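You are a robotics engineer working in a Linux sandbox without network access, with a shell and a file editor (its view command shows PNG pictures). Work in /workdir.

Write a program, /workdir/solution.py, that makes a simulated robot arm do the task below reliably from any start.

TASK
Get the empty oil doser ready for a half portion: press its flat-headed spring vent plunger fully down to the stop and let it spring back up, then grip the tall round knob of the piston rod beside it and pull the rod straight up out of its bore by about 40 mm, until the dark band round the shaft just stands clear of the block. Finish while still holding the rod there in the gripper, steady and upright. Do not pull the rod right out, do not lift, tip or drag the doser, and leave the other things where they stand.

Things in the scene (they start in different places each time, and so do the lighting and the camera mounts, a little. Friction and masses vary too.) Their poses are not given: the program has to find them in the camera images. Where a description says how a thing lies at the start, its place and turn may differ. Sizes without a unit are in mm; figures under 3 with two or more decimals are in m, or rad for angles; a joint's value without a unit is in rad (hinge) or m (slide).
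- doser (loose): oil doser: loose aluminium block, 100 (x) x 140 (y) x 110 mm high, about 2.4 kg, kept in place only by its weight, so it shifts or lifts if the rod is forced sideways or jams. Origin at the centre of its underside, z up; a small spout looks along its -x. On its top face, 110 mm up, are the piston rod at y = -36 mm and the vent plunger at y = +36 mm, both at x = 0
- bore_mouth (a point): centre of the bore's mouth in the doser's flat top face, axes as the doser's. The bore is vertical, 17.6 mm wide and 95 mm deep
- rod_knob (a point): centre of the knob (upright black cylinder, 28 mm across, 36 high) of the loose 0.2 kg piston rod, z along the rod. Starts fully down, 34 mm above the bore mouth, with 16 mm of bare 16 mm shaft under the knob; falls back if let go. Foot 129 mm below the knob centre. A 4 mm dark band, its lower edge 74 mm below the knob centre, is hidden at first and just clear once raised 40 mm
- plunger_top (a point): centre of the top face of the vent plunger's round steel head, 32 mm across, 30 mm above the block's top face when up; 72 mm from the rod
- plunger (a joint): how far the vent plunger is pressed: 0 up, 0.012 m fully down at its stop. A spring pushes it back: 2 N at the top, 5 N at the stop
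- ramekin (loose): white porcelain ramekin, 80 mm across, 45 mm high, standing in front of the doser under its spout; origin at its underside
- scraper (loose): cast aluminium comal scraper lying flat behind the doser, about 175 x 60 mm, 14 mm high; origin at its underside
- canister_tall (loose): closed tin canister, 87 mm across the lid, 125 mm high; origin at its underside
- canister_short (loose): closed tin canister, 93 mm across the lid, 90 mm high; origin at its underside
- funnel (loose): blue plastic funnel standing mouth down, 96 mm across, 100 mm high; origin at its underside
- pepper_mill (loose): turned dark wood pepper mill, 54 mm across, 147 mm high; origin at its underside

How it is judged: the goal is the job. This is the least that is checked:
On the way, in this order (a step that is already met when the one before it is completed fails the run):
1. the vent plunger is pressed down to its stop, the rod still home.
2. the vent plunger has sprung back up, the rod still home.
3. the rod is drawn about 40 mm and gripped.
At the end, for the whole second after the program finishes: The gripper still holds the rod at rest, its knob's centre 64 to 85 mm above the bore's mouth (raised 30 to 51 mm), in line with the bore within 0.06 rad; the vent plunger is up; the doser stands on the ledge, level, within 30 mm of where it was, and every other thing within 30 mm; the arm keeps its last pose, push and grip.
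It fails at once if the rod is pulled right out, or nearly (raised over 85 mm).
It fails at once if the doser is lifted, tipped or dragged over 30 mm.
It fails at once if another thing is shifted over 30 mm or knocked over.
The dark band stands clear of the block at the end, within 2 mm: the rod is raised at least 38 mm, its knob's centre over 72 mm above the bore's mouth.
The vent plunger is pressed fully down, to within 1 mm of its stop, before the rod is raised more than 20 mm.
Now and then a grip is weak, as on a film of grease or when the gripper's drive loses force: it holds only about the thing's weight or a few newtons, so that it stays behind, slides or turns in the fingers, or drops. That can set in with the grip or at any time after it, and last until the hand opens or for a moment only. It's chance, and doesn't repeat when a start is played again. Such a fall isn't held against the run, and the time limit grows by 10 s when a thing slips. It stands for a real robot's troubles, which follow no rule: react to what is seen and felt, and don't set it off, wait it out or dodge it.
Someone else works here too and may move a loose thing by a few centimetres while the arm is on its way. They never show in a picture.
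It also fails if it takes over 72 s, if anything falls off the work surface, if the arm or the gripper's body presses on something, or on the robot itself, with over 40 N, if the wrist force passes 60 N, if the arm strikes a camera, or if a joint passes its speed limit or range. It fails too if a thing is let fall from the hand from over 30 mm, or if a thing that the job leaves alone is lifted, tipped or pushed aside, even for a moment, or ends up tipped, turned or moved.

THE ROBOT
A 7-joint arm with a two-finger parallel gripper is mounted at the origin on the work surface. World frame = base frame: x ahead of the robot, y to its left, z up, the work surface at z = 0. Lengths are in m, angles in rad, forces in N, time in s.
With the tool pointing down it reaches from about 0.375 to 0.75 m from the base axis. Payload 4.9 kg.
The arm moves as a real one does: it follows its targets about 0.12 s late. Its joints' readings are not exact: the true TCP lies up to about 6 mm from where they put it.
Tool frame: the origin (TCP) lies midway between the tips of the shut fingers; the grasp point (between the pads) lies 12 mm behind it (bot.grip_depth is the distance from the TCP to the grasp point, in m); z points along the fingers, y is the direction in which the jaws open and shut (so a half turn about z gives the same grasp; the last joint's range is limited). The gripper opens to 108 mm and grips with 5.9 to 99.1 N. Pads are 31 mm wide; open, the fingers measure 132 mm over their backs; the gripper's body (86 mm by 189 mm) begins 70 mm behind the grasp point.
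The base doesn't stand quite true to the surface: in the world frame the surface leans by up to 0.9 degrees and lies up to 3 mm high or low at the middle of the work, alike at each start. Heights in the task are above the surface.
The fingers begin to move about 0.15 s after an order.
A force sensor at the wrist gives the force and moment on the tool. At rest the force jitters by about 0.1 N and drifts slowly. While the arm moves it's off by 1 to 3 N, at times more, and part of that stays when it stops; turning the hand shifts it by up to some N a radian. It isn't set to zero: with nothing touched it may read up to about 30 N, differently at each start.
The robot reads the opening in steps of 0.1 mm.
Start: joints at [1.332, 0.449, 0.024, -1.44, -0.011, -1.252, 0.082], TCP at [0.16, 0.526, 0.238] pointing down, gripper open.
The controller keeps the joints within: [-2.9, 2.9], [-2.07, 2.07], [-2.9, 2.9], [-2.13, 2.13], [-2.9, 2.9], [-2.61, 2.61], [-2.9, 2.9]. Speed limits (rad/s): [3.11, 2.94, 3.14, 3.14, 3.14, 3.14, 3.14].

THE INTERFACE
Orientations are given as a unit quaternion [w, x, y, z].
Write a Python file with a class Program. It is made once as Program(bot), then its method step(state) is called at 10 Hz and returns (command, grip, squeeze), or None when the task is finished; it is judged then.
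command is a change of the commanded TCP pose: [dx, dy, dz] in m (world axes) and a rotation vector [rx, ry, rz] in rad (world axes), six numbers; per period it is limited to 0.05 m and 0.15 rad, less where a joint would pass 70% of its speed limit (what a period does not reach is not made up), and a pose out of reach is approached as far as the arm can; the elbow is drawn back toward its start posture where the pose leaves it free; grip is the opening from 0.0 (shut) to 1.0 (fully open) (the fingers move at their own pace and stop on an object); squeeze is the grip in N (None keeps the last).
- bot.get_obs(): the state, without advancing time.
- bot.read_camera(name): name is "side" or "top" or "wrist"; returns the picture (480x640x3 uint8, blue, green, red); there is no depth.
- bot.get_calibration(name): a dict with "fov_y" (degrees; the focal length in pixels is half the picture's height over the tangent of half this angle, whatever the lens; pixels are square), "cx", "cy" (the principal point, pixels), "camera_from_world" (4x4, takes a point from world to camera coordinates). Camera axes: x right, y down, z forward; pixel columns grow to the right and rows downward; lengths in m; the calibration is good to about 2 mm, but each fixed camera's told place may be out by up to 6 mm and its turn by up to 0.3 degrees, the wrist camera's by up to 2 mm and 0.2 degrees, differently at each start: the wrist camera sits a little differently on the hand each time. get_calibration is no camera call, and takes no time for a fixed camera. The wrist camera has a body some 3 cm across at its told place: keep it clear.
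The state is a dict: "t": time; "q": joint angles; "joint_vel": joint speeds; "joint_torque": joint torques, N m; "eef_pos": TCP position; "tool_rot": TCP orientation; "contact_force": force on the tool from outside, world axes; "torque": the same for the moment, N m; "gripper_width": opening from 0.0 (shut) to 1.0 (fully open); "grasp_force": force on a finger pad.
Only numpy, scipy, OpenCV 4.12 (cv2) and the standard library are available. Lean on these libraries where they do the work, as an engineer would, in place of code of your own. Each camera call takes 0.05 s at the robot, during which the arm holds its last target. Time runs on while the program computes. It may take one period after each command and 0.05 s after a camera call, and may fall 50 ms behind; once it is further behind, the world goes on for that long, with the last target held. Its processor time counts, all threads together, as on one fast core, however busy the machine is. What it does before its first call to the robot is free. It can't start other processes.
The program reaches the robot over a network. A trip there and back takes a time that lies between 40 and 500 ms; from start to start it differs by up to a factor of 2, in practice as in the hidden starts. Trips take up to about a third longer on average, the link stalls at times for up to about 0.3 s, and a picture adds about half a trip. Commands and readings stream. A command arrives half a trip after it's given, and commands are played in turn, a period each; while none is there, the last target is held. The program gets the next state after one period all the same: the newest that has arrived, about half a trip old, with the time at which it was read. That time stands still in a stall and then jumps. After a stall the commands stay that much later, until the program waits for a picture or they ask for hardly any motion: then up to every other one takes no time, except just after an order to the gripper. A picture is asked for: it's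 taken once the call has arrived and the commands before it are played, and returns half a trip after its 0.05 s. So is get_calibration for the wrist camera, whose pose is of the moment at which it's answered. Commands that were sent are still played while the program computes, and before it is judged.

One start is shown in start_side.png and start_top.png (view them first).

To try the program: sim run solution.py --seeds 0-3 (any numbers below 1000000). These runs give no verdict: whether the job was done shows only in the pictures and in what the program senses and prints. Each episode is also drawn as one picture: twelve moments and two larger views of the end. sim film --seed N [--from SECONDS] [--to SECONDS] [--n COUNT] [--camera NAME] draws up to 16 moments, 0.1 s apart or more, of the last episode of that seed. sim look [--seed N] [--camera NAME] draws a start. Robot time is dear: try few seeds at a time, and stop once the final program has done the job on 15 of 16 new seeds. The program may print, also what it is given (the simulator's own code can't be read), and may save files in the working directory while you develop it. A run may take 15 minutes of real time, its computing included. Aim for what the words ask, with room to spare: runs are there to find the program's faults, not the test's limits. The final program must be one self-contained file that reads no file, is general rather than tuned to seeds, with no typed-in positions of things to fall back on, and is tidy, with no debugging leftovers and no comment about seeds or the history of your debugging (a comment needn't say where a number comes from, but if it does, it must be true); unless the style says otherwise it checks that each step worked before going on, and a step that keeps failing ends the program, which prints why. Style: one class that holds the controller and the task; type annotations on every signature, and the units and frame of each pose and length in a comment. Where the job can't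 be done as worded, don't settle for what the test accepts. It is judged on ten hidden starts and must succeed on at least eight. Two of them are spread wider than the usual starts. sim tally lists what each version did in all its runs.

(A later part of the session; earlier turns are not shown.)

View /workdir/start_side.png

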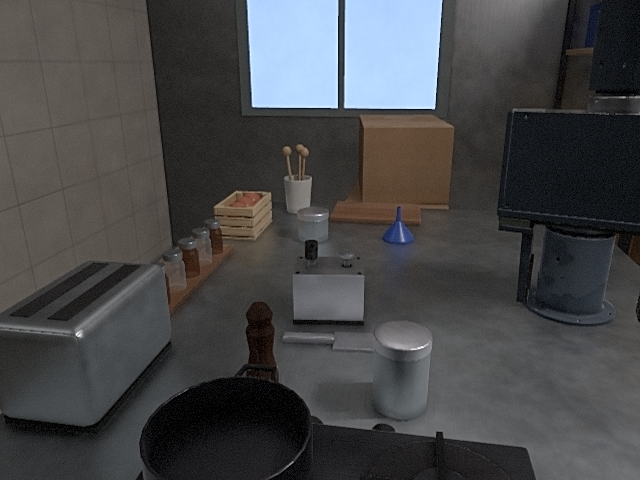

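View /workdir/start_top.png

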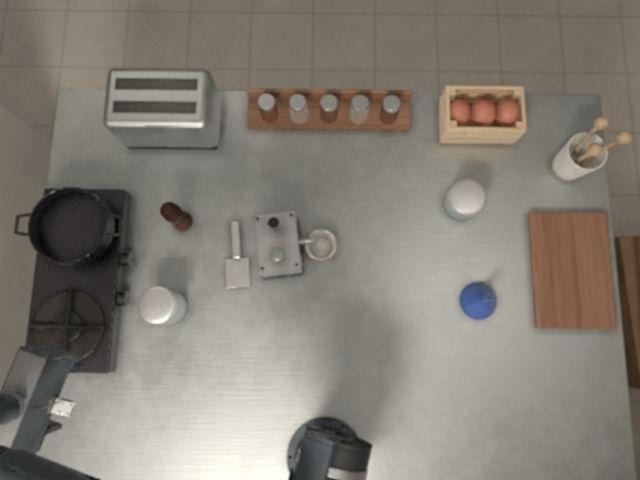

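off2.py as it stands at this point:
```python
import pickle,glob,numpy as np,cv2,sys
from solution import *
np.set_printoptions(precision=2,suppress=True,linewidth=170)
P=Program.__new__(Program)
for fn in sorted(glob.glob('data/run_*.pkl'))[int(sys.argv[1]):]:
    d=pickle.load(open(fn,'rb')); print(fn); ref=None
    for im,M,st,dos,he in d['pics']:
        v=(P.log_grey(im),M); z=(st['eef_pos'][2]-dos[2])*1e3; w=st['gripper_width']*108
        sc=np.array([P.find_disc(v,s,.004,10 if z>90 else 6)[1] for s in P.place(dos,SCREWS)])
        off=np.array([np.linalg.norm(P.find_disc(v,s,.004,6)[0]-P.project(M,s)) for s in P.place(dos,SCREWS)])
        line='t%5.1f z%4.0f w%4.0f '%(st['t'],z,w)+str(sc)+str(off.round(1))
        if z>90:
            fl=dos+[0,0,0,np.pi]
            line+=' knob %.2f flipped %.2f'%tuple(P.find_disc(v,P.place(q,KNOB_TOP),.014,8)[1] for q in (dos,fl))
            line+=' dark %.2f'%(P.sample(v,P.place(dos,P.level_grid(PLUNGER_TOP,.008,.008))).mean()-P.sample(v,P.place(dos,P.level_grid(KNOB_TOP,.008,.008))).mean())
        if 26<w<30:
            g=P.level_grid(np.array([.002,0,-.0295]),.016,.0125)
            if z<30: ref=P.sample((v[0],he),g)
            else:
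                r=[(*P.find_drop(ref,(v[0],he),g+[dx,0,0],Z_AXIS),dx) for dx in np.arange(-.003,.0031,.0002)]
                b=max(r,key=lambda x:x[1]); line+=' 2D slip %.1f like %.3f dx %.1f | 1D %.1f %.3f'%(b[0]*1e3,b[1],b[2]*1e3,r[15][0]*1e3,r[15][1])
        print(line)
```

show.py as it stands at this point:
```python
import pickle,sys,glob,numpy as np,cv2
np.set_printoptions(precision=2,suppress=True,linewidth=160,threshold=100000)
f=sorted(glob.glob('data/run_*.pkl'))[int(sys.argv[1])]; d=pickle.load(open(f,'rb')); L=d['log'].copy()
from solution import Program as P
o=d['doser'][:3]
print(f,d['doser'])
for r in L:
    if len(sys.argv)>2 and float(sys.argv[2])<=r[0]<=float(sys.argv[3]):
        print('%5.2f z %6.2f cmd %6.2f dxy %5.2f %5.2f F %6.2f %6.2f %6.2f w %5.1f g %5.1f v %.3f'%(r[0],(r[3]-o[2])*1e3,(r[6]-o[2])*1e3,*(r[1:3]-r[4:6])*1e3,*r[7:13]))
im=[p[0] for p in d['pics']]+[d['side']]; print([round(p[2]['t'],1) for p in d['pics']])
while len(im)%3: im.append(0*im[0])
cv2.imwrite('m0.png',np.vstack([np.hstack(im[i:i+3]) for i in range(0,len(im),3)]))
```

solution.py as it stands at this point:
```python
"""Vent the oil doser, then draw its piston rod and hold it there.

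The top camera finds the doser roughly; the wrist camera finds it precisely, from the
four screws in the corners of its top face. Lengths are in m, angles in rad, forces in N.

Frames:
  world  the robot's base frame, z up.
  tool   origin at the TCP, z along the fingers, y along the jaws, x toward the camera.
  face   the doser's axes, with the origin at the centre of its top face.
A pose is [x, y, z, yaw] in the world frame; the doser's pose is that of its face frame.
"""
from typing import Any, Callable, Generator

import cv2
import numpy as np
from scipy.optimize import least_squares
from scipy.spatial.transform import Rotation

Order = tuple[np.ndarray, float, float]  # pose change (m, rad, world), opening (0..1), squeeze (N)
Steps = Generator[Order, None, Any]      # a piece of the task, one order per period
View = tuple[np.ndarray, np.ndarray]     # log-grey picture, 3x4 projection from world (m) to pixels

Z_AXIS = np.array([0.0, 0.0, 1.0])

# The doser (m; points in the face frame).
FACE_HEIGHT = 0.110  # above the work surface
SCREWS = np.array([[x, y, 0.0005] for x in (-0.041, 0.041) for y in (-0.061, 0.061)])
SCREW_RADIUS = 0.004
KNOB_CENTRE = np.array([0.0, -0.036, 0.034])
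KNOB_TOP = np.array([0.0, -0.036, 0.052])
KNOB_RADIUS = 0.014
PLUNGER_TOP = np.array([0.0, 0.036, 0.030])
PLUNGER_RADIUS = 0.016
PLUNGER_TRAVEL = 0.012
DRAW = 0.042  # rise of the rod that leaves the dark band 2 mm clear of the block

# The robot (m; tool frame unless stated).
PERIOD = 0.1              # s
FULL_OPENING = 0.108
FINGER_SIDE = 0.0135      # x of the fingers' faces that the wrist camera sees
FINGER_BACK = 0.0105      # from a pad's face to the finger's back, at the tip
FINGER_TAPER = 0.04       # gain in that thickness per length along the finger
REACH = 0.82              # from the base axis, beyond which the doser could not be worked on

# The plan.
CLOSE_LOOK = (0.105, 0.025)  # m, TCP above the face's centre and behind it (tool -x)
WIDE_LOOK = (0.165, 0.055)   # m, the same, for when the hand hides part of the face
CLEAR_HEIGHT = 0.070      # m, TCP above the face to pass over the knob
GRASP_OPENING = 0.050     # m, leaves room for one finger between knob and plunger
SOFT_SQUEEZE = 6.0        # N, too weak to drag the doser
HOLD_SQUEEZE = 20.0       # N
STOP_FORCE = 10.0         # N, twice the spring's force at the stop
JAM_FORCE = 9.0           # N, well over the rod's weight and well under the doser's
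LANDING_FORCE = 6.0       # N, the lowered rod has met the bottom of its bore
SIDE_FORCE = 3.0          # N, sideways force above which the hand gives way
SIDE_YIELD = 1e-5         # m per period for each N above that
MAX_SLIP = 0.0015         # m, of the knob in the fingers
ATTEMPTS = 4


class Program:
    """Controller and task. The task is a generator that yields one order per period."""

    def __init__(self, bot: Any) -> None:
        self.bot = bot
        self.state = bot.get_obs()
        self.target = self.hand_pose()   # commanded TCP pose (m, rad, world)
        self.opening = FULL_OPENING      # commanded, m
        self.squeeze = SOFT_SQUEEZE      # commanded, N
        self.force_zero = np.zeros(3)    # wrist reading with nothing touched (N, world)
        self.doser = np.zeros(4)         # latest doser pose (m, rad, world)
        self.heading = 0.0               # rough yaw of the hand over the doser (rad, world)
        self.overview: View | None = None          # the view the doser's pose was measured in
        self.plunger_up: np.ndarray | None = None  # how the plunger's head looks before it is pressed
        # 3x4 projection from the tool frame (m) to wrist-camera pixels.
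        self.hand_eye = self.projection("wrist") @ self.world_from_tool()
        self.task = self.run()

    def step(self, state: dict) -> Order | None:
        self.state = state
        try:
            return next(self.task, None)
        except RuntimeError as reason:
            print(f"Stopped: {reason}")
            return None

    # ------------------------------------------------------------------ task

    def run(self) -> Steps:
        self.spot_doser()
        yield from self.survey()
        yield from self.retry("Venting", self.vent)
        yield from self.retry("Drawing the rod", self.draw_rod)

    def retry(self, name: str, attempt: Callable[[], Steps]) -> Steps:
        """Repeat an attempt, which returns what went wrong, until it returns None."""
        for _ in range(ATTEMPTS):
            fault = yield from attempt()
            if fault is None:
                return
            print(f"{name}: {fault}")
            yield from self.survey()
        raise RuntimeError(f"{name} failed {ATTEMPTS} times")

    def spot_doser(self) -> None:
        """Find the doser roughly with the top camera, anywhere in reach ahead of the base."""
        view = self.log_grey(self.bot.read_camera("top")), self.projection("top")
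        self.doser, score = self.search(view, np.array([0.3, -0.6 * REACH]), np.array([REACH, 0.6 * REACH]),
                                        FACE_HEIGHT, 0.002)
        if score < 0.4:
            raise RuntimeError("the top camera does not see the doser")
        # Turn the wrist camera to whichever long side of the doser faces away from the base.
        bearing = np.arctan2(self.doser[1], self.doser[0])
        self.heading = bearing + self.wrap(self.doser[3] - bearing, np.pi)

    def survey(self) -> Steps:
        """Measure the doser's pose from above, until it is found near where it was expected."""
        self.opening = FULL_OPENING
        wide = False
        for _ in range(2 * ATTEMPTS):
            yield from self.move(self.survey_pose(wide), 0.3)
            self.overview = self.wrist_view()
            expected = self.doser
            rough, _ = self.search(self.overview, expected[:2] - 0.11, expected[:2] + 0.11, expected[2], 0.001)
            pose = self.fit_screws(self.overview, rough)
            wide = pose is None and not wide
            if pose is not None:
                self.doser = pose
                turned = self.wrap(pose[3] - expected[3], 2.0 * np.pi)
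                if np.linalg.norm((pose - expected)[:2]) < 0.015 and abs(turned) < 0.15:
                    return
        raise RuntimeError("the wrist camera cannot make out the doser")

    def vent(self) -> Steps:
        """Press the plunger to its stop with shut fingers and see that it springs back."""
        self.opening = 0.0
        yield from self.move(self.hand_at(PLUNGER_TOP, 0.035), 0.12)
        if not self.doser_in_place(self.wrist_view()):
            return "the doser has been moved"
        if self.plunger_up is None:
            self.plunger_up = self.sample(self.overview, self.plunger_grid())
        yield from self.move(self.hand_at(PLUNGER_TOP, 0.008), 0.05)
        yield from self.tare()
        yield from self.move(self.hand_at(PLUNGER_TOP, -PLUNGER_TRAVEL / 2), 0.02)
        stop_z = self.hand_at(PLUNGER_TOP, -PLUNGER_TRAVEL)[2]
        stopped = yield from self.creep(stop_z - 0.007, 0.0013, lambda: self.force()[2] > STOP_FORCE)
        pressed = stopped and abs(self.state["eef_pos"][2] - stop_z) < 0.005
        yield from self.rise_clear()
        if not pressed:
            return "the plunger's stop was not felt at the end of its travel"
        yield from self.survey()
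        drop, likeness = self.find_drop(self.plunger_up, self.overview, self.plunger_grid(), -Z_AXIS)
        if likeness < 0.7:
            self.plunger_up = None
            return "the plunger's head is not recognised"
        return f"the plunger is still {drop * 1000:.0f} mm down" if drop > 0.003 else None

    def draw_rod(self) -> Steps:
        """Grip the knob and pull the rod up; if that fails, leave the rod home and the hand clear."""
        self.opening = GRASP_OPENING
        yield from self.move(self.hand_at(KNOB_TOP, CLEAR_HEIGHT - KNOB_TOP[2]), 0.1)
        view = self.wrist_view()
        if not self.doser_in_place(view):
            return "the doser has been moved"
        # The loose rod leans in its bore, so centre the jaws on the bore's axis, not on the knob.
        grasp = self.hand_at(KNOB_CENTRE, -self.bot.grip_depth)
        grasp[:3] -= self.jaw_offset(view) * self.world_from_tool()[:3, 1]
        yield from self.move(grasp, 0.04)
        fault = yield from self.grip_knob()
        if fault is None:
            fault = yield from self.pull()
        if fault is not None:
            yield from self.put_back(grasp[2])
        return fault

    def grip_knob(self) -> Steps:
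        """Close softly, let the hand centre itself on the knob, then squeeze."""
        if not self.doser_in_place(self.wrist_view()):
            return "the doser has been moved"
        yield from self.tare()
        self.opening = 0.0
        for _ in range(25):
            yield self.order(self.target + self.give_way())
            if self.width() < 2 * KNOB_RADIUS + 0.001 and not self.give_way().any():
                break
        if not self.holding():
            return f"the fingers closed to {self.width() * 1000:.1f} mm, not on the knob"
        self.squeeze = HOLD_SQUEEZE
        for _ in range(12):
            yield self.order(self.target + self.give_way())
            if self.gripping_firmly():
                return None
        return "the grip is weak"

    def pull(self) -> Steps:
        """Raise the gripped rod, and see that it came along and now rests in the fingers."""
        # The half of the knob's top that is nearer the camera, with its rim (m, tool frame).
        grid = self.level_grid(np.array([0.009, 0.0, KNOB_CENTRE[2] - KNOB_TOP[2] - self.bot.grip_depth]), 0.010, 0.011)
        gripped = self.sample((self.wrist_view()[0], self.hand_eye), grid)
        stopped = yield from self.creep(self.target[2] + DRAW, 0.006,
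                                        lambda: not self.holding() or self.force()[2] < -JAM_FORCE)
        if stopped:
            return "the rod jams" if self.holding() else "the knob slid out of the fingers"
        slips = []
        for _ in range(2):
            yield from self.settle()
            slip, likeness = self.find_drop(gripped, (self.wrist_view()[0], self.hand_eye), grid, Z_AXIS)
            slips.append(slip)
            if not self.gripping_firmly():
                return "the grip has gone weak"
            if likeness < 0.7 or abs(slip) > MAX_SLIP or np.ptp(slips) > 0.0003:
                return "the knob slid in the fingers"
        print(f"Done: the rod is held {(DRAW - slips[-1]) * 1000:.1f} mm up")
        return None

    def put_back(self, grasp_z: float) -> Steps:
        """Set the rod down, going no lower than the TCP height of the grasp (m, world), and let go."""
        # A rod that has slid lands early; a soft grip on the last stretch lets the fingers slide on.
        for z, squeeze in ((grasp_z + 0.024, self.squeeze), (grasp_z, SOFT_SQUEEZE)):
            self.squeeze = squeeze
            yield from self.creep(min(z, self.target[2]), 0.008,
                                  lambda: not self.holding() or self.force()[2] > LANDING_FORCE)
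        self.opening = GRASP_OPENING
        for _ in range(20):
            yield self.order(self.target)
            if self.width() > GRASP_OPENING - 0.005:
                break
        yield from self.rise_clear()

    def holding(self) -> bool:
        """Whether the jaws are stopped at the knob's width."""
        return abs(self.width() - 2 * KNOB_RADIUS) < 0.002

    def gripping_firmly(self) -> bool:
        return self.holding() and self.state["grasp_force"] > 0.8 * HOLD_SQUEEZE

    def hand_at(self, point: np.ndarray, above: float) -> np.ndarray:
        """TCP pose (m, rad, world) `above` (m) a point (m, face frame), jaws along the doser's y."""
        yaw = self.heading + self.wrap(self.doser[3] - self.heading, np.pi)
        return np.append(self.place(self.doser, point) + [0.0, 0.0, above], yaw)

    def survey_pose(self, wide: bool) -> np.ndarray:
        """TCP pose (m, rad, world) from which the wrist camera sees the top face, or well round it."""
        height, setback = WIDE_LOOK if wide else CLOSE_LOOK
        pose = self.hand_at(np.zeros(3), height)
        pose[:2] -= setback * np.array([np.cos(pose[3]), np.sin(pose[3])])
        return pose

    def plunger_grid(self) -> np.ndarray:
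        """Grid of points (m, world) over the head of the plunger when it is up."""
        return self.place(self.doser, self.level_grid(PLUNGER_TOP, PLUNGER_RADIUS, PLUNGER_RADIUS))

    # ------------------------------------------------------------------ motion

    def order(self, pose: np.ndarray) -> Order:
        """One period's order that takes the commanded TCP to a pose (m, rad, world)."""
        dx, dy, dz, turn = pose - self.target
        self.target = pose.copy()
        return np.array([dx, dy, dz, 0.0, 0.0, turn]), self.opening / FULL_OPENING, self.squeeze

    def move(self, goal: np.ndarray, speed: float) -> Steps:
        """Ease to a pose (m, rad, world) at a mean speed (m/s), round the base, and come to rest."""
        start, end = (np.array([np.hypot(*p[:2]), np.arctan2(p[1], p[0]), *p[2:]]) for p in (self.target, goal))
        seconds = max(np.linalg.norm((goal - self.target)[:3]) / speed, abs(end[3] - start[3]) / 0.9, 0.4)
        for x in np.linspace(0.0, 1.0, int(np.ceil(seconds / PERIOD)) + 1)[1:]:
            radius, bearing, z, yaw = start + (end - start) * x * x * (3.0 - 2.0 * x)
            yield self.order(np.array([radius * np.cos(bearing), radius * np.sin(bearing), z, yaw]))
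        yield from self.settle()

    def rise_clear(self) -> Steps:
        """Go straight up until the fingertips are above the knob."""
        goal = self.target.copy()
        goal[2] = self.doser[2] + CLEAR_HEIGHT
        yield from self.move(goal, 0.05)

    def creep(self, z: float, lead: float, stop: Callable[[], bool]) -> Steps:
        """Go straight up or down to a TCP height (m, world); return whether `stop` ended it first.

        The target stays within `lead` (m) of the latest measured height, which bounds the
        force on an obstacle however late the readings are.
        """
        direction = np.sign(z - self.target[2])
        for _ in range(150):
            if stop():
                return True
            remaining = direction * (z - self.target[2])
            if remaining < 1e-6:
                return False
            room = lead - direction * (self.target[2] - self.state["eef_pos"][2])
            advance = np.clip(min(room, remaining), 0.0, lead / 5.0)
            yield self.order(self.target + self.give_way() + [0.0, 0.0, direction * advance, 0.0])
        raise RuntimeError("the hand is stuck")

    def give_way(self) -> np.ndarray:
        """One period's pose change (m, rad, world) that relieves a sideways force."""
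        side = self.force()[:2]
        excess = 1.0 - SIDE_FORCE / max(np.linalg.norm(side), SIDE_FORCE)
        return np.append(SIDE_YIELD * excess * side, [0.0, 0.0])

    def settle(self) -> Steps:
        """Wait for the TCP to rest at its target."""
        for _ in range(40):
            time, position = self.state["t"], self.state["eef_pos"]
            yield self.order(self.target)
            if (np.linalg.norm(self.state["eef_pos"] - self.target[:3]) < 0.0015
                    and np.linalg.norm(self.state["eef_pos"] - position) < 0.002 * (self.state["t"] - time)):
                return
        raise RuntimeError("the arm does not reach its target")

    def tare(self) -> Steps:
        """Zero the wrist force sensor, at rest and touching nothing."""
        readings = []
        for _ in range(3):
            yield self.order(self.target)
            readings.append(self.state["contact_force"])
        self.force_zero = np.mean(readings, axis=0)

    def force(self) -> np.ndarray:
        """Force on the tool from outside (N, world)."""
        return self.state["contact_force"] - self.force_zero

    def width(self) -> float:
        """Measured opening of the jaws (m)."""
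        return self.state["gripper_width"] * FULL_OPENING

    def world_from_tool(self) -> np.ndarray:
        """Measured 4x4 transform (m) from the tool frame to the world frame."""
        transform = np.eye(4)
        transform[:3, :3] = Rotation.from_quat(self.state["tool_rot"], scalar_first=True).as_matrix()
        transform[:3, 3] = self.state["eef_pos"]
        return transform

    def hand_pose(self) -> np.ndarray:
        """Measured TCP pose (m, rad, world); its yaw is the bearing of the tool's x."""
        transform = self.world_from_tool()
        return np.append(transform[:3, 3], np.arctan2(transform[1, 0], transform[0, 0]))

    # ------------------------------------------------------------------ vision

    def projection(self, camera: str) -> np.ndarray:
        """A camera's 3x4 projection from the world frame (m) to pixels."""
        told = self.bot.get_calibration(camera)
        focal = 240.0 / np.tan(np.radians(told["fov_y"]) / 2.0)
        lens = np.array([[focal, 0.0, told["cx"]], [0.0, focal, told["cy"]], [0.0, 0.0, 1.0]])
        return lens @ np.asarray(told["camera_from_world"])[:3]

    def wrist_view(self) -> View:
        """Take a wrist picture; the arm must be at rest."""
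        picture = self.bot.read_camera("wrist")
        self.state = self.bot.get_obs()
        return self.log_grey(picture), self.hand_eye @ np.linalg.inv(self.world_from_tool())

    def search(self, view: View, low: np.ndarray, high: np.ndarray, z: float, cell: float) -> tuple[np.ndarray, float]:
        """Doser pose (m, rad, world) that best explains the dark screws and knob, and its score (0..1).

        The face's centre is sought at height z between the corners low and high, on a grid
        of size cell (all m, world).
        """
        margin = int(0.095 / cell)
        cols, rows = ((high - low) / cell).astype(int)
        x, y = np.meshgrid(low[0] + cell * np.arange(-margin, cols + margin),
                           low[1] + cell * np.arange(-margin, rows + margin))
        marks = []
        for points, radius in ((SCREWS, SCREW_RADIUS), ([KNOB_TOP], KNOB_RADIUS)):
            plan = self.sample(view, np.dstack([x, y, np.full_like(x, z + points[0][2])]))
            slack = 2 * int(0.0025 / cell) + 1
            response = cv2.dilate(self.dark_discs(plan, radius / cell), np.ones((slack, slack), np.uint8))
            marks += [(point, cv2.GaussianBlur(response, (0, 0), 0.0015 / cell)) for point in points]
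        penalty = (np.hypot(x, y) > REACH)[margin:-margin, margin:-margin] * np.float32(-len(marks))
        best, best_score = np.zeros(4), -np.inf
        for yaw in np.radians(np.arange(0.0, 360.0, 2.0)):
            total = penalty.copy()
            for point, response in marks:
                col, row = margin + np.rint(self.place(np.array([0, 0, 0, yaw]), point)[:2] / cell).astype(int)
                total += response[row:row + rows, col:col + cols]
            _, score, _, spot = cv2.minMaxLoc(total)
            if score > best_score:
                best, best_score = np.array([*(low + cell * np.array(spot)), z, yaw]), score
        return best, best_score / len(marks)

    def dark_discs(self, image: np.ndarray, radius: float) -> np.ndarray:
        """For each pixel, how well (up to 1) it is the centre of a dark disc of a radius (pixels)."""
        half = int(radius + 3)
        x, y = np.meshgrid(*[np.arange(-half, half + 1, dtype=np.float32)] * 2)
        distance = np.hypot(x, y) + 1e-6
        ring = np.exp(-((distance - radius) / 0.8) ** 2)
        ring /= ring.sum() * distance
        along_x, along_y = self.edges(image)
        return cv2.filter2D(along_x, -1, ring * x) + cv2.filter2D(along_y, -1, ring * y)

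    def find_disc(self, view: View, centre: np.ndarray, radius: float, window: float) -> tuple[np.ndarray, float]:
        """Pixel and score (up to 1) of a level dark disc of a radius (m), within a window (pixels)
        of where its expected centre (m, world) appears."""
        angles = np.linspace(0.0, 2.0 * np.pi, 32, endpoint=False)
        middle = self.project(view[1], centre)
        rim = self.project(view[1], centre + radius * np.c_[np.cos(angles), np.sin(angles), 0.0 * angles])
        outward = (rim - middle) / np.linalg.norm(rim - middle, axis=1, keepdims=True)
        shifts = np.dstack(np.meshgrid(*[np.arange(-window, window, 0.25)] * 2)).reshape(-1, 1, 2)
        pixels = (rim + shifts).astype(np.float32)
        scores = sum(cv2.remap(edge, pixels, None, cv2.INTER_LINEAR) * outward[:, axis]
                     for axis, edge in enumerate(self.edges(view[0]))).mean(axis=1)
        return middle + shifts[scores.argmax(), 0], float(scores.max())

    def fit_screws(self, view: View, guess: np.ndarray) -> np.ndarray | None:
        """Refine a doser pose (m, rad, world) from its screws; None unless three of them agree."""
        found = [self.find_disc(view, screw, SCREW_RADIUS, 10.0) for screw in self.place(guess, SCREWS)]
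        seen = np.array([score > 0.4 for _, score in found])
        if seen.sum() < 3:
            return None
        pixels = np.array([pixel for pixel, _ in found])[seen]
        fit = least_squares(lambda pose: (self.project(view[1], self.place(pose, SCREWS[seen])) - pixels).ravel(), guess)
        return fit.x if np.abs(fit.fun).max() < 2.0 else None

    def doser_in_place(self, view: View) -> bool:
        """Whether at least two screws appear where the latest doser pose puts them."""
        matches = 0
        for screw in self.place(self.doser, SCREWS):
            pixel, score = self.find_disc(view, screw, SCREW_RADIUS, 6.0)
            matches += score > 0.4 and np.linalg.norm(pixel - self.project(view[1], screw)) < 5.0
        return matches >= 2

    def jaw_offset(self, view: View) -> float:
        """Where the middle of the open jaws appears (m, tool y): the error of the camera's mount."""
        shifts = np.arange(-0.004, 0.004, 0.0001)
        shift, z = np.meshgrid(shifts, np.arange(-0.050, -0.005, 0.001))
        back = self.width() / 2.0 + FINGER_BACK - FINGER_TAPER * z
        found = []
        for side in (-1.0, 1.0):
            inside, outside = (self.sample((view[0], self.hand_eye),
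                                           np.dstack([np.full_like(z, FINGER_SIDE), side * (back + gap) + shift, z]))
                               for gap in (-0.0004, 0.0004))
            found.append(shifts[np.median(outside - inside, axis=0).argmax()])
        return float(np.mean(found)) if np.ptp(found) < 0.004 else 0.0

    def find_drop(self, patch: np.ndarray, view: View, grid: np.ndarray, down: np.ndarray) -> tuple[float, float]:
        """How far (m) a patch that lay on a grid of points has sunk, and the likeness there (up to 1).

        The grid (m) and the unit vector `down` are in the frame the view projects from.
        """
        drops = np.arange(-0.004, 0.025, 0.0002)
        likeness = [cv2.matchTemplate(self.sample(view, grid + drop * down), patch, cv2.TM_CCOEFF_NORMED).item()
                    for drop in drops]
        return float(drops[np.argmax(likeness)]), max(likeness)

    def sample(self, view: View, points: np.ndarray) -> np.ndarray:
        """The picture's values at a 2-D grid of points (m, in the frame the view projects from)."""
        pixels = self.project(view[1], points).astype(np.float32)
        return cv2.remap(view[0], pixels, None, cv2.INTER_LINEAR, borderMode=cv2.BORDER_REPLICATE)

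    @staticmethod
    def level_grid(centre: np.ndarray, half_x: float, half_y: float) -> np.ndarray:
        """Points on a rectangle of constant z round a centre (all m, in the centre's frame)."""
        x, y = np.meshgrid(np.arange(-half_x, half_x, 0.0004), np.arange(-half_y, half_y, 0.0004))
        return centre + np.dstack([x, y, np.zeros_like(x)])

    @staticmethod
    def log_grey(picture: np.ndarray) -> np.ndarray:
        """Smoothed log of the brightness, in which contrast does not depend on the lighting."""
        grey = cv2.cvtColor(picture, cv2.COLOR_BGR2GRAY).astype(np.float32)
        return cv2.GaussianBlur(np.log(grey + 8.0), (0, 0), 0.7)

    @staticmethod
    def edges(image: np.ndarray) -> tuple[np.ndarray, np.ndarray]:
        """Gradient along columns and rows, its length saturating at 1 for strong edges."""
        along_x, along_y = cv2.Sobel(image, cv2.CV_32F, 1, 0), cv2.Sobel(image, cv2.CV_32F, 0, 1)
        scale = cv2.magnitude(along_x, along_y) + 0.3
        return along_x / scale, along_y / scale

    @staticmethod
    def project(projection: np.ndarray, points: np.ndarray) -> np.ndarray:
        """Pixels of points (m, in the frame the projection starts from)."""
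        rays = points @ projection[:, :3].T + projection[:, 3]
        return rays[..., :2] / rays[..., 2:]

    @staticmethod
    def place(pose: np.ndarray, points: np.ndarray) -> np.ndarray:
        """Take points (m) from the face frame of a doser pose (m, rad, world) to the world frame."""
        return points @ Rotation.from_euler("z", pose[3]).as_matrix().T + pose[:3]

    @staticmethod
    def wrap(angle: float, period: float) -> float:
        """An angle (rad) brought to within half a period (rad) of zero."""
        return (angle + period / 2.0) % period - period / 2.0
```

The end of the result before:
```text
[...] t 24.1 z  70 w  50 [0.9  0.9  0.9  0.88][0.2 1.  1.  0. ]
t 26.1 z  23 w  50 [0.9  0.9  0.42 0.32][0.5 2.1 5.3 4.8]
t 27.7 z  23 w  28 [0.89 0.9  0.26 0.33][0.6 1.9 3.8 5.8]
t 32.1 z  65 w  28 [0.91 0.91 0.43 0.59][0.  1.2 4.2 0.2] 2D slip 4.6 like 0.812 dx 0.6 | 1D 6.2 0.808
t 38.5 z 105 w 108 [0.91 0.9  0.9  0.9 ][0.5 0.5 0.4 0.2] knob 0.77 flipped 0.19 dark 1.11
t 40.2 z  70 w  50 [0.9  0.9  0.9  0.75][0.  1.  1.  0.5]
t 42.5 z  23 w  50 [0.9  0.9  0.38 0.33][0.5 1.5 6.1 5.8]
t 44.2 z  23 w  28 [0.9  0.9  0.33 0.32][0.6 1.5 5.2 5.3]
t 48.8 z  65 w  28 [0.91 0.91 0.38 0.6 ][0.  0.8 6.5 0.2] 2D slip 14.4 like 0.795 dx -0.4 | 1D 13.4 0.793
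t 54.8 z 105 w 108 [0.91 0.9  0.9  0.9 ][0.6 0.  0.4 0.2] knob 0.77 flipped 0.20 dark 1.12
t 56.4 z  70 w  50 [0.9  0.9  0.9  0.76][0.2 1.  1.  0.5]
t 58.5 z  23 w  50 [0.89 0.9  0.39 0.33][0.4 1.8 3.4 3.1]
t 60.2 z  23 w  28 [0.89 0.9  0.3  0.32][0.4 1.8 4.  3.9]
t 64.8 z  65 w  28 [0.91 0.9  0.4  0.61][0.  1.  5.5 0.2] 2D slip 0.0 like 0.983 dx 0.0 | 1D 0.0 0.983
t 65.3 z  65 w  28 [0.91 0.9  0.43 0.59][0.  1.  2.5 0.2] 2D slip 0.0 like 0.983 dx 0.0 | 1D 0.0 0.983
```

```bash
cd /workdir; python3 - <<'E'
s=open('solution.py').read()
def rep(a,b):
    global s
    assert s.count(a)==1,a
    s=s.replace(a,b)
rep("MAX_SLIP = 0.0015          # m, of the knob in the fingers","MAX_SLIP = 0.0007         # m, of the knob in the fingers; small, as a lean can hide part of a slip\nSCREW_SEEN = 0.55         # least score of a dark disc that counts as a screw") if "MAX_SLIP = 0.0015          #" in s else rep("MAX_SLIP = 0.0015         # m, of the knob in the fingers","MAX_SLIP = 0.0007         # m, of the knob in the fingers; small, as a lean can hide part of a slip\nSCREW_SEEN = 0.55         # least score of a dark disc that counts as a screw")
rep("[score > 0.4 for _, score in found]","[score > SCREW_SEEN for _, score in found]")
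rep('''        """Whether at least two screws appear where the latest doser pose puts them."""
        matches = 0
''','''        """Whether a screw appears where the latest doser pose puts it (the hand hides some)."""
''')
rep('''            matches += score > 0.4 and np.linalg.norm(pixel - self.project(view[1], screw)) < 5.0
        return matches >= 2
''','''            if score > SCREW_SEEN and np.linalg.norm(pixel - self.project(view[1], screw)) < 5.0:
                return True
        return False
''')
rep('''        grid = self.level_grid(np.array([0.009, 0.0, KNOB_CENTRE[2] - KNOB_TOP[2] - self.bot.grip_depth]), 0.010, 0.011)
''','''        top_z = KNOB_CENTRE[2] - KNOB_TOP[2] - self.bot.grip_depth
        grid = self.level_grid(np.array([0.009, 0.0, top_z]), 0.010, 0.011)
''')
rep('''        fit = least_squares(lambda pose: (self.project(view[1], self.place(pose, SCREWS[seen])) - pixels).ravel(), guess)
''','''
        def misfit(pose: np.ndarray) -> np.ndarray:
            return (self.project(view[1], self.place(pose, SCREWS[seen])) - pixels).ravel()

        fit = least_squares(misfit, guess)
''')
open('solution.py','w').write(s)
import pickle,glob,cv2,numpy as np
from solution import Program as P
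o=[]
for fn in sorted(glob.glob('data/run_*.pkl'))[2:]:
    d=pickle.load(open(fn,'rb')); u=P.project(d['sideP'],P.place(d['doser'],np.array([0,-.036,.02]))).astype(int)
    o.append(cv2.resize(d['side'][u[1]-35:u[1]+25,u[0]-25:u[0]+25],None,fx=8,fy=8,interpolation=cv2.INTER_CUBIC))
cv2.imwrite('m0.png',np.hstack(o))
E
sed -n 1,260p solution.py
```

View /workdir/m0.png

```text
"""Vent the oil doser, then draw its piston rod and hold it there.

The top camera finds the doser roughly; the wrist camera finds it precisely, from the
four screws in the corners of its top face. Lengths are in m, angles in rad, forces in N.

Frames:
  world  the robot's base frame, z up.
  tool   origin at the TCP, z along the fingers, y along the jaws, x toward the camera.
  face   the doser's axes, with the origin at the centre of its top face.
A pose is [x, y, z, yaw] in the world frame; the doser's pose is that of its face frame.
"""
from typing import Any, Callable, Generator

import cv2
import numpy as np
from scipy.optimize import least_squares
from scipy.spatial.transform import Rotation

Order = tuple[np.ndarray, float, float]  # pose change (m, rad, world), opening (0..1), squeeze (N)
Steps = Generator[Order, None, Any]      # a piece of the task, one order per period
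View = tuple[np.ndarray, np.ndarray]     # log-grey picture, 3x4 projection from world (m) to pixels

Z_AXIS = np.array([0.0, 0.0, 1.0])

# The doser (m; points in the face frame).
FACE_HEIGHT = 0.110  # above the work surface
SCREWS = np.array([[x, y, 0.0005] for x in (-0.041, 0.041) for y in (-0.061, 0.061)])
SCREW_RADIUS = 0.004
KNOB_CENTRE = np.array([0.0, -0.036, 0.034])
KNOB_TOP = np.array([0.0, -0.036, 0.052])
KNOB_RADIUS = 0.014
PLUNGER_TOP = np.array([0.0, 0.036, 0.030])
PLUNGER_RADIUS = 0.016
PLUNGER_TRAVEL = 0.012
DRAW = 0.042  # rise of the rod that leaves the dark band 2 mm clear of the block

# The robot (m; tool frame unless stated).
PERIOD = 0.1              # s
FULL_OPENING = 0.108
FINGER_SIDE = 0.0135      # x of the fingers' faces that the wrist camera sees
FINGER_BACK = 0.0105      # from a pad's face to the finger's back, at the tip
FINGER_TAPER = 0.04       # gain in that thickness per length along the finger
REACH = 0.82              # from the base axis, beyond which the doser could not be worked on

# The plan.
CLOSE_LOOK = (0.105, 0.025)  # m, TCP above the face's centre and behind it (tool -x)
WIDE_LOOK = (0.165, 0.055)   # m, the same, for when the hand hides part of the face
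CLEAR_HEIGHT = 0.070      # m, TCP above the face to pass over the knob
GRASP_OPENING = 0.050     # m, leaves room for one finger between knob and plunger
SOFT_SQUEEZE = 6.0        # N, too weak to drag the doser
HOLD_SQUEEZE = 20.0       # N
STOP_FORCE = 10.0         # N, twice the spring's force at the stop
JAM_FORCE = 9.0           # N, well over the rod's weight and well under the doser's
LANDING_FORCE = 6.0       # N, the lowered rod has met the bottom of its bore
SIDE_FORCE = 3.0          # N, sideways force above which the hand gives way
SIDE_YIELD = 1e-5         # m per period for each N above that
MAX_SLIP = 0.0007         # m, of the knob in the fingers; small, as a lean can hide part of a slip
SCREW_SEEN = 0.55         # least score of a dark disc that counts as a screw
ATTEMPTS = 4


class Program:
    """Controller and task. The task is a generator that yields one order per period."""

    def __init__(self, bot: Any) -> None:
        self.bot = bot
        self.state = bot.get_obs()
        self.target = self.hand_pose()   # commanded TCP pose (m, rad, world)
        self.opening = FULL_OPENING      # commanded, m
        self.squeeze = SOFT_SQUEEZE      # commanded, N
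        self.force_zero = np.zeros(3)    # wrist reading with nothing touched (N, world)
        self.doser = np.zeros(4)         # latest doser pose (m, rad, world)
        self.heading = 0.0               # rough yaw of the hand over the doser (rad, world)
        self.overview: View | None = None          # the view the doser's pose was measured in
        self.plunger_up: np.ndarray | None = None  # how the plunger's head looks before it is pressed
        # 3x4 projection from the tool frame (m) to wrist-camera pixels.
        self.hand_eye = self.projection("wrist") @ self.world_from_tool()
        self.task = self.run()

    def step(self, state: dict) -> Order | None:
        self.state = state
        try:
            return next(self.task, None)
        except RuntimeError as reason:
            print(f"Stopped: {reason}")
            return None

    # ------------------------------------------------------------------ task

    def run(self) -> Steps:
        self.spot_doser()
        yield from self.survey()
        yield from self.retry("Venting", self.vent)
        yield from self.retry("Drawing the rod", self.draw_rod)

    def retry(self, name: str, attempt: Callable[[], Steps]) -> Steps:
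        """Repeat an attempt, which returns what went wrong, until it returns None."""
        for _ in range(ATTEMPTS):
            fault = yield from attempt()
            if fault is None:
                return
            print(f"{name}: {fault}")
            yield from self.survey()
        raise RuntimeError(f"{name} failed {ATTEMPTS} times")

    def spot_doser(self) -> None:
        """Find the doser roughly with the top camera, anywhere in reach ahead of the base."""
        view = self.log_grey(self.bot.read_camera("top")), self.projection("top")
        self.doser, score = self.search(view, np.array([0.3, -0.6 * REACH]), np.array([REACH, 0.6 * REACH]),
                                        FACE_HEIGHT, 0.002)
        if score < 0.4:
            raise RuntimeError("the top camera does not see the doser")
        # Turn the wrist camera to whichever long side of the doser faces away from the base.
        bearing = np.arctan2(self.doser[1], self.doser[0])
        self.heading = bearing + self.wrap(self.doser[3] - bearing, np.pi)

    def survey(self) -> Steps:
        """Measure the doser's pose from above, until it is found near where it was expected."""
        self.opening = FULL_OPENING
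        wide = False
        for _ in range(2 * ATTEMPTS):
            yield from self.move(self.survey_pose(wide), 0.3)
            self.overview = self.wrist_view()
            expected = self.doser
            rough, _ = self.search(self.overview, expected[:2] - 0.11, expected[:2] + 0.11, expected[2], 0.001)
            pose = self.fit_screws(self.overview, rough)
            wide = pose is None and not wide
            if pose is not None:
                self.doser = pose
                turned = self.wrap(pose[3] - expected[3], 2.0 * np.pi)
                if np.linalg.norm((pose - expected)[:2]) < 0.015 and abs(turned) < 0.15:
                    return
        raise RuntimeError("the wrist camera cannot make out the doser")

    def vent(self) -> Steps:
        """Press the plunger to its stop with shut fingers and see that it springs back."""
        self.opening = 0.0
        yield from self.move(self.hand_at(PLUNGER_TOP, 0.035), 0.12)
        if not self.doser_in_place(self.wrist_view()):
            return "the doser has been moved"
        if self.plunger_up is None:
            self.plunger_up = self.sample(self.overview, self.plunger_grid())
        yield from self.move(self.hand_at(PLUNGER_TOP, 0.008), 0.05)
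        yield from self.tare()
        yield from self.move(self.hand_at(PLUNGER_TOP, -PLUNGER_TRAVEL / 2), 0.02)
        stop_z = self.hand_at(PLUNGER_TOP, -PLUNGER_TRAVEL)[2]
        stopped = yield from self.creep(stop_z - 0.007, 0.0013, lambda: self.force()[2] > STOP_FORCE)
        pressed = stopped and abs(self.state["eef_pos"][2] - stop_z) < 0.005
        yield from self.rise_clear()
        if not pressed:
            return "the plunger's stop was not felt at the end of its travel"
        yield from self.survey()
        drop, likeness = self.find_drop(self.plunger_up, self.overview, self.plunger_grid(), -Z_AXIS)
        if likeness < 0.7:
            self.plunger_up = None
            return "the plunger's head is not recognised"
        return f"the plunger is still {drop * 1000:.0f} mm down" if drop > 0.003 else None

    def draw_rod(self) -> Steps:
        """Grip the knob and pull the rod up; if that fails, leave the rod home and the hand clear."""
        self.opening = GRASP_OPENING
        yield from self.move(self.hand_at(KNOB_TOP, CLEAR_HEIGHT - KNOB_TOP[2]), 0.1)
        view = self.wrist_view()
        if not self.doser_in_place(view):
            return "the doser has been moved"
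        # The loose rod leans in its bore, so centre the jaws on the bore's axis, not on the knob.
        grasp = self.hand_at(KNOB_CENTRE, -self.bot.grip_depth)
        grasp[:3] -= self.jaw_offset(view) * self.world_from_tool()[:3, 1]
        yield from self.move(grasp, 0.04)
        fault = yield from self.grip_knob()
        if fault is None:
            fault = yield from self.pull()
        if fault is not None:
            yield from self.put_back(grasp[2])
        return fault

    def grip_knob(self) -> Steps:
        """Close softly, let the hand centre itself on the knob, then squeeze."""
        if not self.doser_in_place(self.wrist_view()):
            return "the doser has been moved"
        yield from self.tare()
        self.opening = 0.0
        for _ in range(25):
            yield self.order(self.target + self.give_way())
            if self.width() < 2 * KNOB_RADIUS + 0.001 and not self.give_way().any():
                break
        if not self.holding():
            return f"the fingers closed to {self.width() * 1000:.1f} mm, not on the knob"
        self.squeeze = HOLD_SQUEEZE
        for _ in range(12):
            yield self.order(self.target + self.give_way())
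            if self.gripping_firmly():
                return None
        return "the grip is weak"

    def pull(self) -> Steps:
        """Raise the gripped rod, and see that it came along and now rests in the fingers."""
        # The half of the knob's top that is nearer the camera, with its rim (m, tool frame).
        top_z = KNOB_CENTRE[2] - KNOB_TOP[2] - self.bot.grip_depth
        grid = self.level_grid(np.array([0.009, 0.0, top_z]), 0.010, 0.011)
        gripped = self.sample((self.wrist_view()[0], self.hand_eye), grid)
        stopped = yield from self.creep(self.target[2] + DRAW, 0.006,
                                        lambda: not self.holding() or self.force()[2] < -JAM_FORCE)
        if stopped:
            return "the rod jams" if self.holding() else "the knob slid out of the fingers"
        slips = []
        for _ in range(2):
            yield from self.settle()
            slip, likeness = self.find_drop(gripped, (self.wrist_view()[0], self.hand_eye), grid, Z_AXIS)
            slips.append(slip)
            if not self.gripping_firmly():
                return "the grip has gone weak"
            if likeness < 0.7 or abs(slip) > MAX_SLIP or np.ptp(slips) > 0.0003:
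                return "the knob slid in the fingers"
        print(f"Done: the rod is held {(DRAW - slips[-1]) * 1000:.1f} mm up")
        return None

    def put_back(self, grasp_z: float) -> Steps:
        """Set the rod down, going no lower than the TCP height of the grasp (m, world), and let go."""
        # A rod that has slid lands early; a soft grip on the last stretch lets the fingers slide on.
        for z, squeeze in ((grasp_z + 0.024, self.squeeze), (grasp_z, SOFT_SQUEEZE)):
            self.squeeze = squeeze
            yield from self.creep(min(z, self.target[2]), 0.008,
                                  lambda: not self.holding() or self.force()[2] > LANDING_FORCE)
        self.opening = GRASP_OPENING
        for _ in range(20):
            yield self.order(self.target)
            if self.width() > GRASP_OPENING - 0.005:
                break
        yield from self.rise_clear()

    def holding(self) -> bool:
        """Whether the jaws are stopped at the knob's width."""
        return abs(self.width() - 2 * KNOB_RADIUS) < 0.002

    def gripping_firmly(self) -> bool:
        return self.holding() and self.state["grasp_force"] > 0.8 * HOLD_SQUEEZE

    def hand_at(self, point: np.ndarray, above: float) -> np.ndarray:
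        """TCP pose (m, rad, world) `above` (m) a point (m, face frame), jaws along the doser's y."""
        yaw = self.heading + self.wrap(self.doser[3] - self.heading, np.pi)
        return np.append(self.place(self.doser, point) + [0.0, 0.0, above], yaw)

    def survey_pose(self, wide: bool) -> np.ndarray:
        """TCP pose (m, rad, world) from which the wrist camera sees the top face, or well round it."""
        height, setback = WIDE_LOOK if wide else CLOSE_LOOK
        pose = self.hand_at(np.zeros(3), height)
        pose[:2] -= setback * np.array([np.cos(pose[3]), np.sin(pose[3])])
        return pose

    def plunger_grid(self) -> np.ndarray:
        """Grid of points (m, world) over the head of the plunger when it is up."""
        return self.place(self.doser, self.level_grid(PLUNGER_TOP, PLUNGER_RADIUS, PLUNGER_RADIUS))

    # ------------------------------------------------------------------ motion

    def order(self, pose: np.ndarray) -> Order:
        """One period's order that takes the commanded TCP to a pose (m, rad, world)."""
        dx, dy, dz, turn = pose - self.target
        self.target = pose.copy()
```

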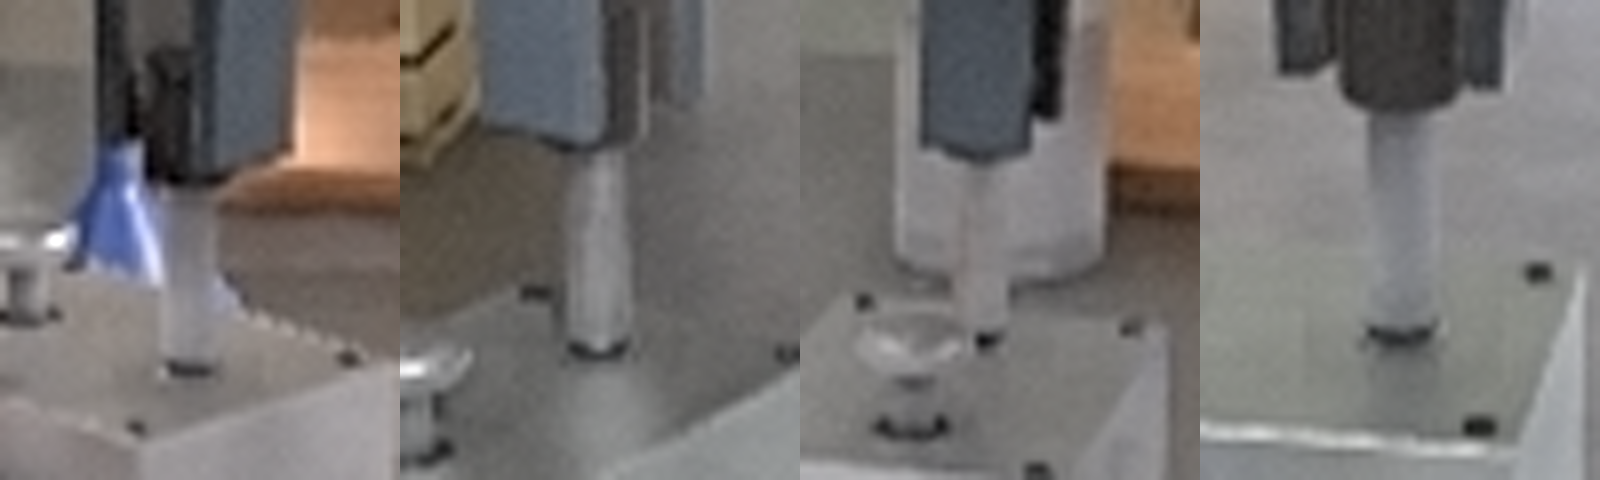

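```bash
cd /workdir; python3 - <<'E'
s=open('solution.py').read()
s=s.replace("# log-grey picture, 3x4 projection from world (m) to pixels","# log-grey picture, 3x4 projection from world or tool (m) to pixels")
s=s.replace('''        self.doser, score = self.search(view, np.array([0.3, -0.6 * REACH]), np.array([REACH, 0.6 * REACH]),
                                        FACE_HEIGHT, 0.002)
''','''        low, high = REACH * np.array([[0.35, -0.6], [1.0, 0.6]])  # corners of that area (m, world x, y)
        self.doser, score = self.search(view, low, high, FACE_HEIGHT, 0.002)
''')
s=s.replace('''    def gripping_firmly(self) -> bool:
''','''    def gripping_firmly(self) -> bool:
        """Whether the knob is held with about the force that was ordered."""
''')
open('solution.py','w').write(s)
E
sim run solution.py --seeds 100-107
```

```text
seed 100: ran (25.87 s, 0.38 s of it while the program computed)
  peaks (forces smoothed over 0.04 s; joint_speed as a share of its limit): {'wrist_N': 15.8, 'joint_speed': 0.27}
  printed:
    Done: the rod is held 42.0 mm up
seed 101: ran (26.91 s, 0.38 s of it while the program computed)
  peaks (forces smoothed over 0.04 s; joint_speed as a share of its limit): {'wrist_N': 17.29, 'joint_speed': 0.25}
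  printed:
    Done: the rod is held 42.2 mm up
seed 102: ran (26.97 s, 0.38 s of it while the program computed)
  peaks (forces smoothed over 0.04 s; joint_speed as a share of its limit): {'wrist_N': 17.88, 'joint_speed': 0.24}
  printed:
    Done: the rod is held 42.4 mm up
seed 103: ran (27.57 s, 0.3 s of it while the program computed)
  peaks (forces smoothed over 0.04 s; joint_speed as a share of its limit): {'wrist_N': 21.27, 'joint_speed': 0.17}
  printed:
    Done: the rod is held 42.2 mm up
seed 104: ran (28.42 s, 0.48 s of it while the program computed)
  peaks (forces smoothed over 0.04 s; joint_speed as a share of its limit): {'wrist_N': 17.14, 'joint_speed': 0.36}
  printed:
    Done: the rod is held 42.0 mm up
seed 105: ran (47.98 s, 0.78 s of it while the program computed)
  peaks (forces smoothed over 0.04 s; joint_speed as a share of its limit): {'wrist_N': 20.04, 'joint_speed': 0.24}
  printed:
    Drawing the rod: the knob slid out of the fingers
    Drawing the rod: the knob slid out of the fingers
    Done: the rod is held 42.2 mm up
seed 106: ran (41.48 s, 0.64 s of it while the program computed)
  peaks (forces smoothed over 0.04 s; joint_speed as a share of its limit): {'wrist_N': 18.71, 'joint_speed': 0.19}
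  printed:
    Drawing the rod: the knob slid in the fingers
    Done: the rod is held 42.0 mm up
seed 107: ran (25.92 s, 0.54 s of it while the program computed)
  peaks (forces smoothed over 0.04 s; joint_speed as a share of its limit): {'wrist_N': 21.06, 'joint_speed': 0.21}
  printed:
    Done: the rod is held 42.0 mm up
seed 100 drawn, picture: /workdir/pics/film_19_100.png
seed 101 drawn, picture: /workdir/pics/film_19_101.png
seed 102 drawn, picture: /workdir/pics/film_19_102.png
seed 103 drawn, picture: /workdir/pics/film_19_103.png
seed 104 drawn, picture: /workdir/pics/film_19_104.png
seed 105 drawn, picture: /workdir/pics/film_19_105.png
seed 106 drawn, picture: /workdir/pics/film_19_106.png
seed 107 drawn, picture: /workdir/pics/film_19_107.png
8 run
```

```bash
cd /workdir; sim film --seed 105 --from 19 --to 37 --n 16 --camera wrist; sim film --seed 106 --from 19 --to 28 --n 12 --camera wrist
```

```text
picture: /workdir/pics/part_0_105.png
picture: /workdir/pics/part_1_106.png
```

View /workdir/pics/part_0_105.png

View /workdir/pics/part_1_106.png

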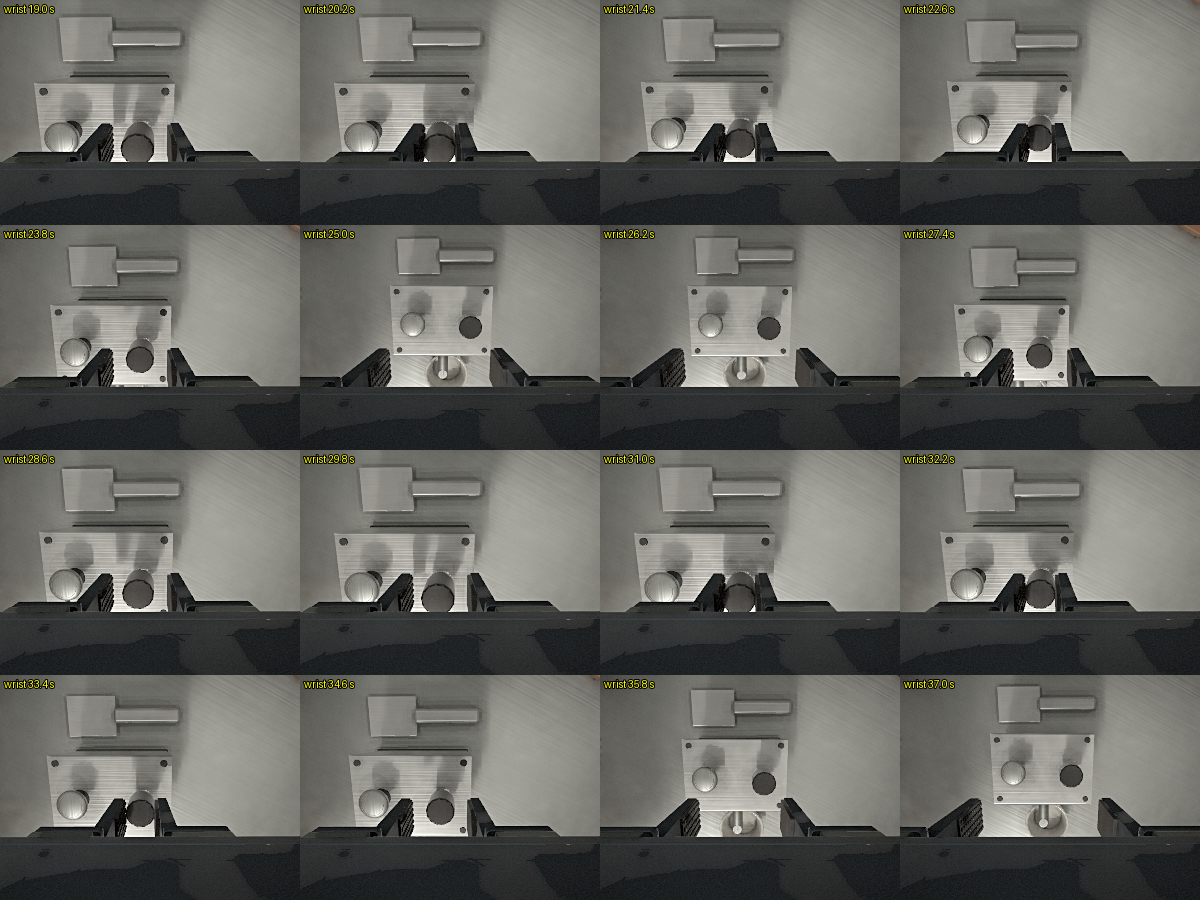

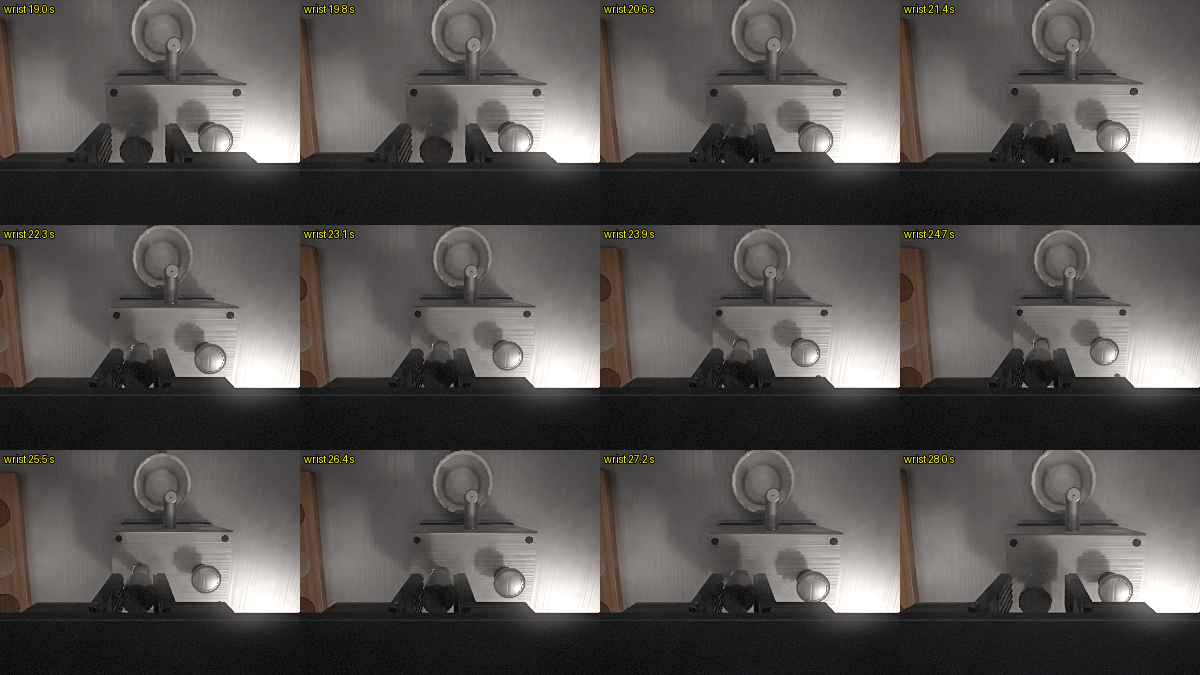

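```bash
cd /workdir; cat solution.py tail.py > dev.py; sim run dev.py --seeds 105,106; python3 off2.py -2 | grep -E "run_|slip"
```

```text
seed 105: ran (42.63 s, 0.58 s of it while the program computed)
  peaks (forces smoothed over 0.04 s; joint_speed as a share of its limit): {'wrist_N': 17.08, 'joint_speed': 0.24}
  printed:
    tag 92185684
    search 0.1 [0.583  0.07   0.11   0.4538] 0.64
    search 3.8 [0.574  0.061  0.11   0.4538] 0.80
    creep 8.4-12.0 True z 17.0 side max 3.5 Fz 2.9..7.8
    search 15.4 [0.5733 0.0604 0.1089 0.4538] 0.81
    drop t15.4 0.0 mm like 0.98 F [-0.2  0.  -0. ] g 0.0 w 108.0
    jaw 1.55
    creep 20.7-24.3 False z 60.3 side max 1.0 Fz -3.2..1.6
    drop t25.1 1.2 mm like 0.95 F [-0.3 -0.1 -2.8] g 20.0 w 27.7
    creep 25.1-26.4 False z 49.9 side max 0.7 Fz -2.8..-1.8
    creep 26.4-27.9 False z 27.5 side max 0.7 Fz -2.9..-2.2
    Drawing the rod: the knob slid in the fingers
    search 31.3 [0.5732 0.0611 0.1087 0.4538] 0.80
    jaw 1.55
    creep 36.3-39.9 False z 61.6 side max 0.7 Fz -3.2..0.1
    drop t40.6 -0.2 mm like 0.98 F [-0.2 -0.3 -2.8] g 20.0 w 27.7
    drop t41.0 -0.2 mm like 0.98 F [-0.2 -0.2 -2.8] g 20.0 w 27.7
    Done: the rod is held 42.2 mm up
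seed 106: ran (26.56 s, 0.34 s of it while the program computed)
  peaks (forces smoothed over 0.04 s; joint_speed as a share of its limit): {'wrist_N': 20.93, 'joint_speed': 0.19}
  printed:
    tag 92185685
    search 0.1 [ 0.599  -0.11    0.11    1.6406] 0.64
    search 4.8 [ 0.595  -0.104   0.11    1.6406] 0.79
    creep 9.3-12.8 True z 17.2 side max 2.4 Fz 3.0..9.8
    search 15.5 [ 0.5949 -0.1038  0.1114  1.6406] 0.78
    drop t15.5 -0.6 mm like 0.99 F [ 0.1 -0.4 -0.2] g 0.0 w 105.5
    jaw -0.15
    creep 20.4-23.9 False z 61.4 side max 1.3 Fz -3.5..2.2
    drop t24.6 0.0 mm like 0.95 F [-0.1 -0.  -3.1] g 20.0 w 27.7
    drop t25.0 0.0 mm like 0.94 F [-0.1 -0.  -3.1] g 20.0 w 27.7
    Done: the rod is held 42.0 mm up
seed 105 drawn, picture: /workdir/pics/film_21_105.png
seed 106 drawn, picture: /workdir/pics/film_21_106.png
2 run
data/run_92185684.pkl
t 25.1 z  65 w  28 [0.37 0.6  0.87 0.87][6.  1.8 1.8 1.1] 2D slip 0.4 like 0.935 dx 0.2 | 1D 0.8 0.933
t 40.6 z  65 w  28 [0.34 0.55 0.87 0.86][6.3 2.1 1.2 0.5] 2D slip 0.4 like 0.986 dx -0.2 | 1D 0.0 0.986
t 41.0 z  65 w  28 [0.43 0.58 0.87 0.87][6.1 1.9 1.1 0.5] 2D slip 0.0 like 0.987 dx 0.0 | 1D 0.0 0.987
data/run_92185685.pkl
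t 24.6 z  65 w  28 [0.87 0.87 0.36 0.41][1.8 1.3 1.8 1. ] 2D slip -0.2 like 0.941 dx 0.0 | 1D -0.2 0.941
t 25.0 z  65 w  28 [0.87 0.87 0.37 0.43][1.8 1.3 2.  0.9] 2D slip -0.2 like 0.937 dx 0.0 | 1D -0.2 0.937
```

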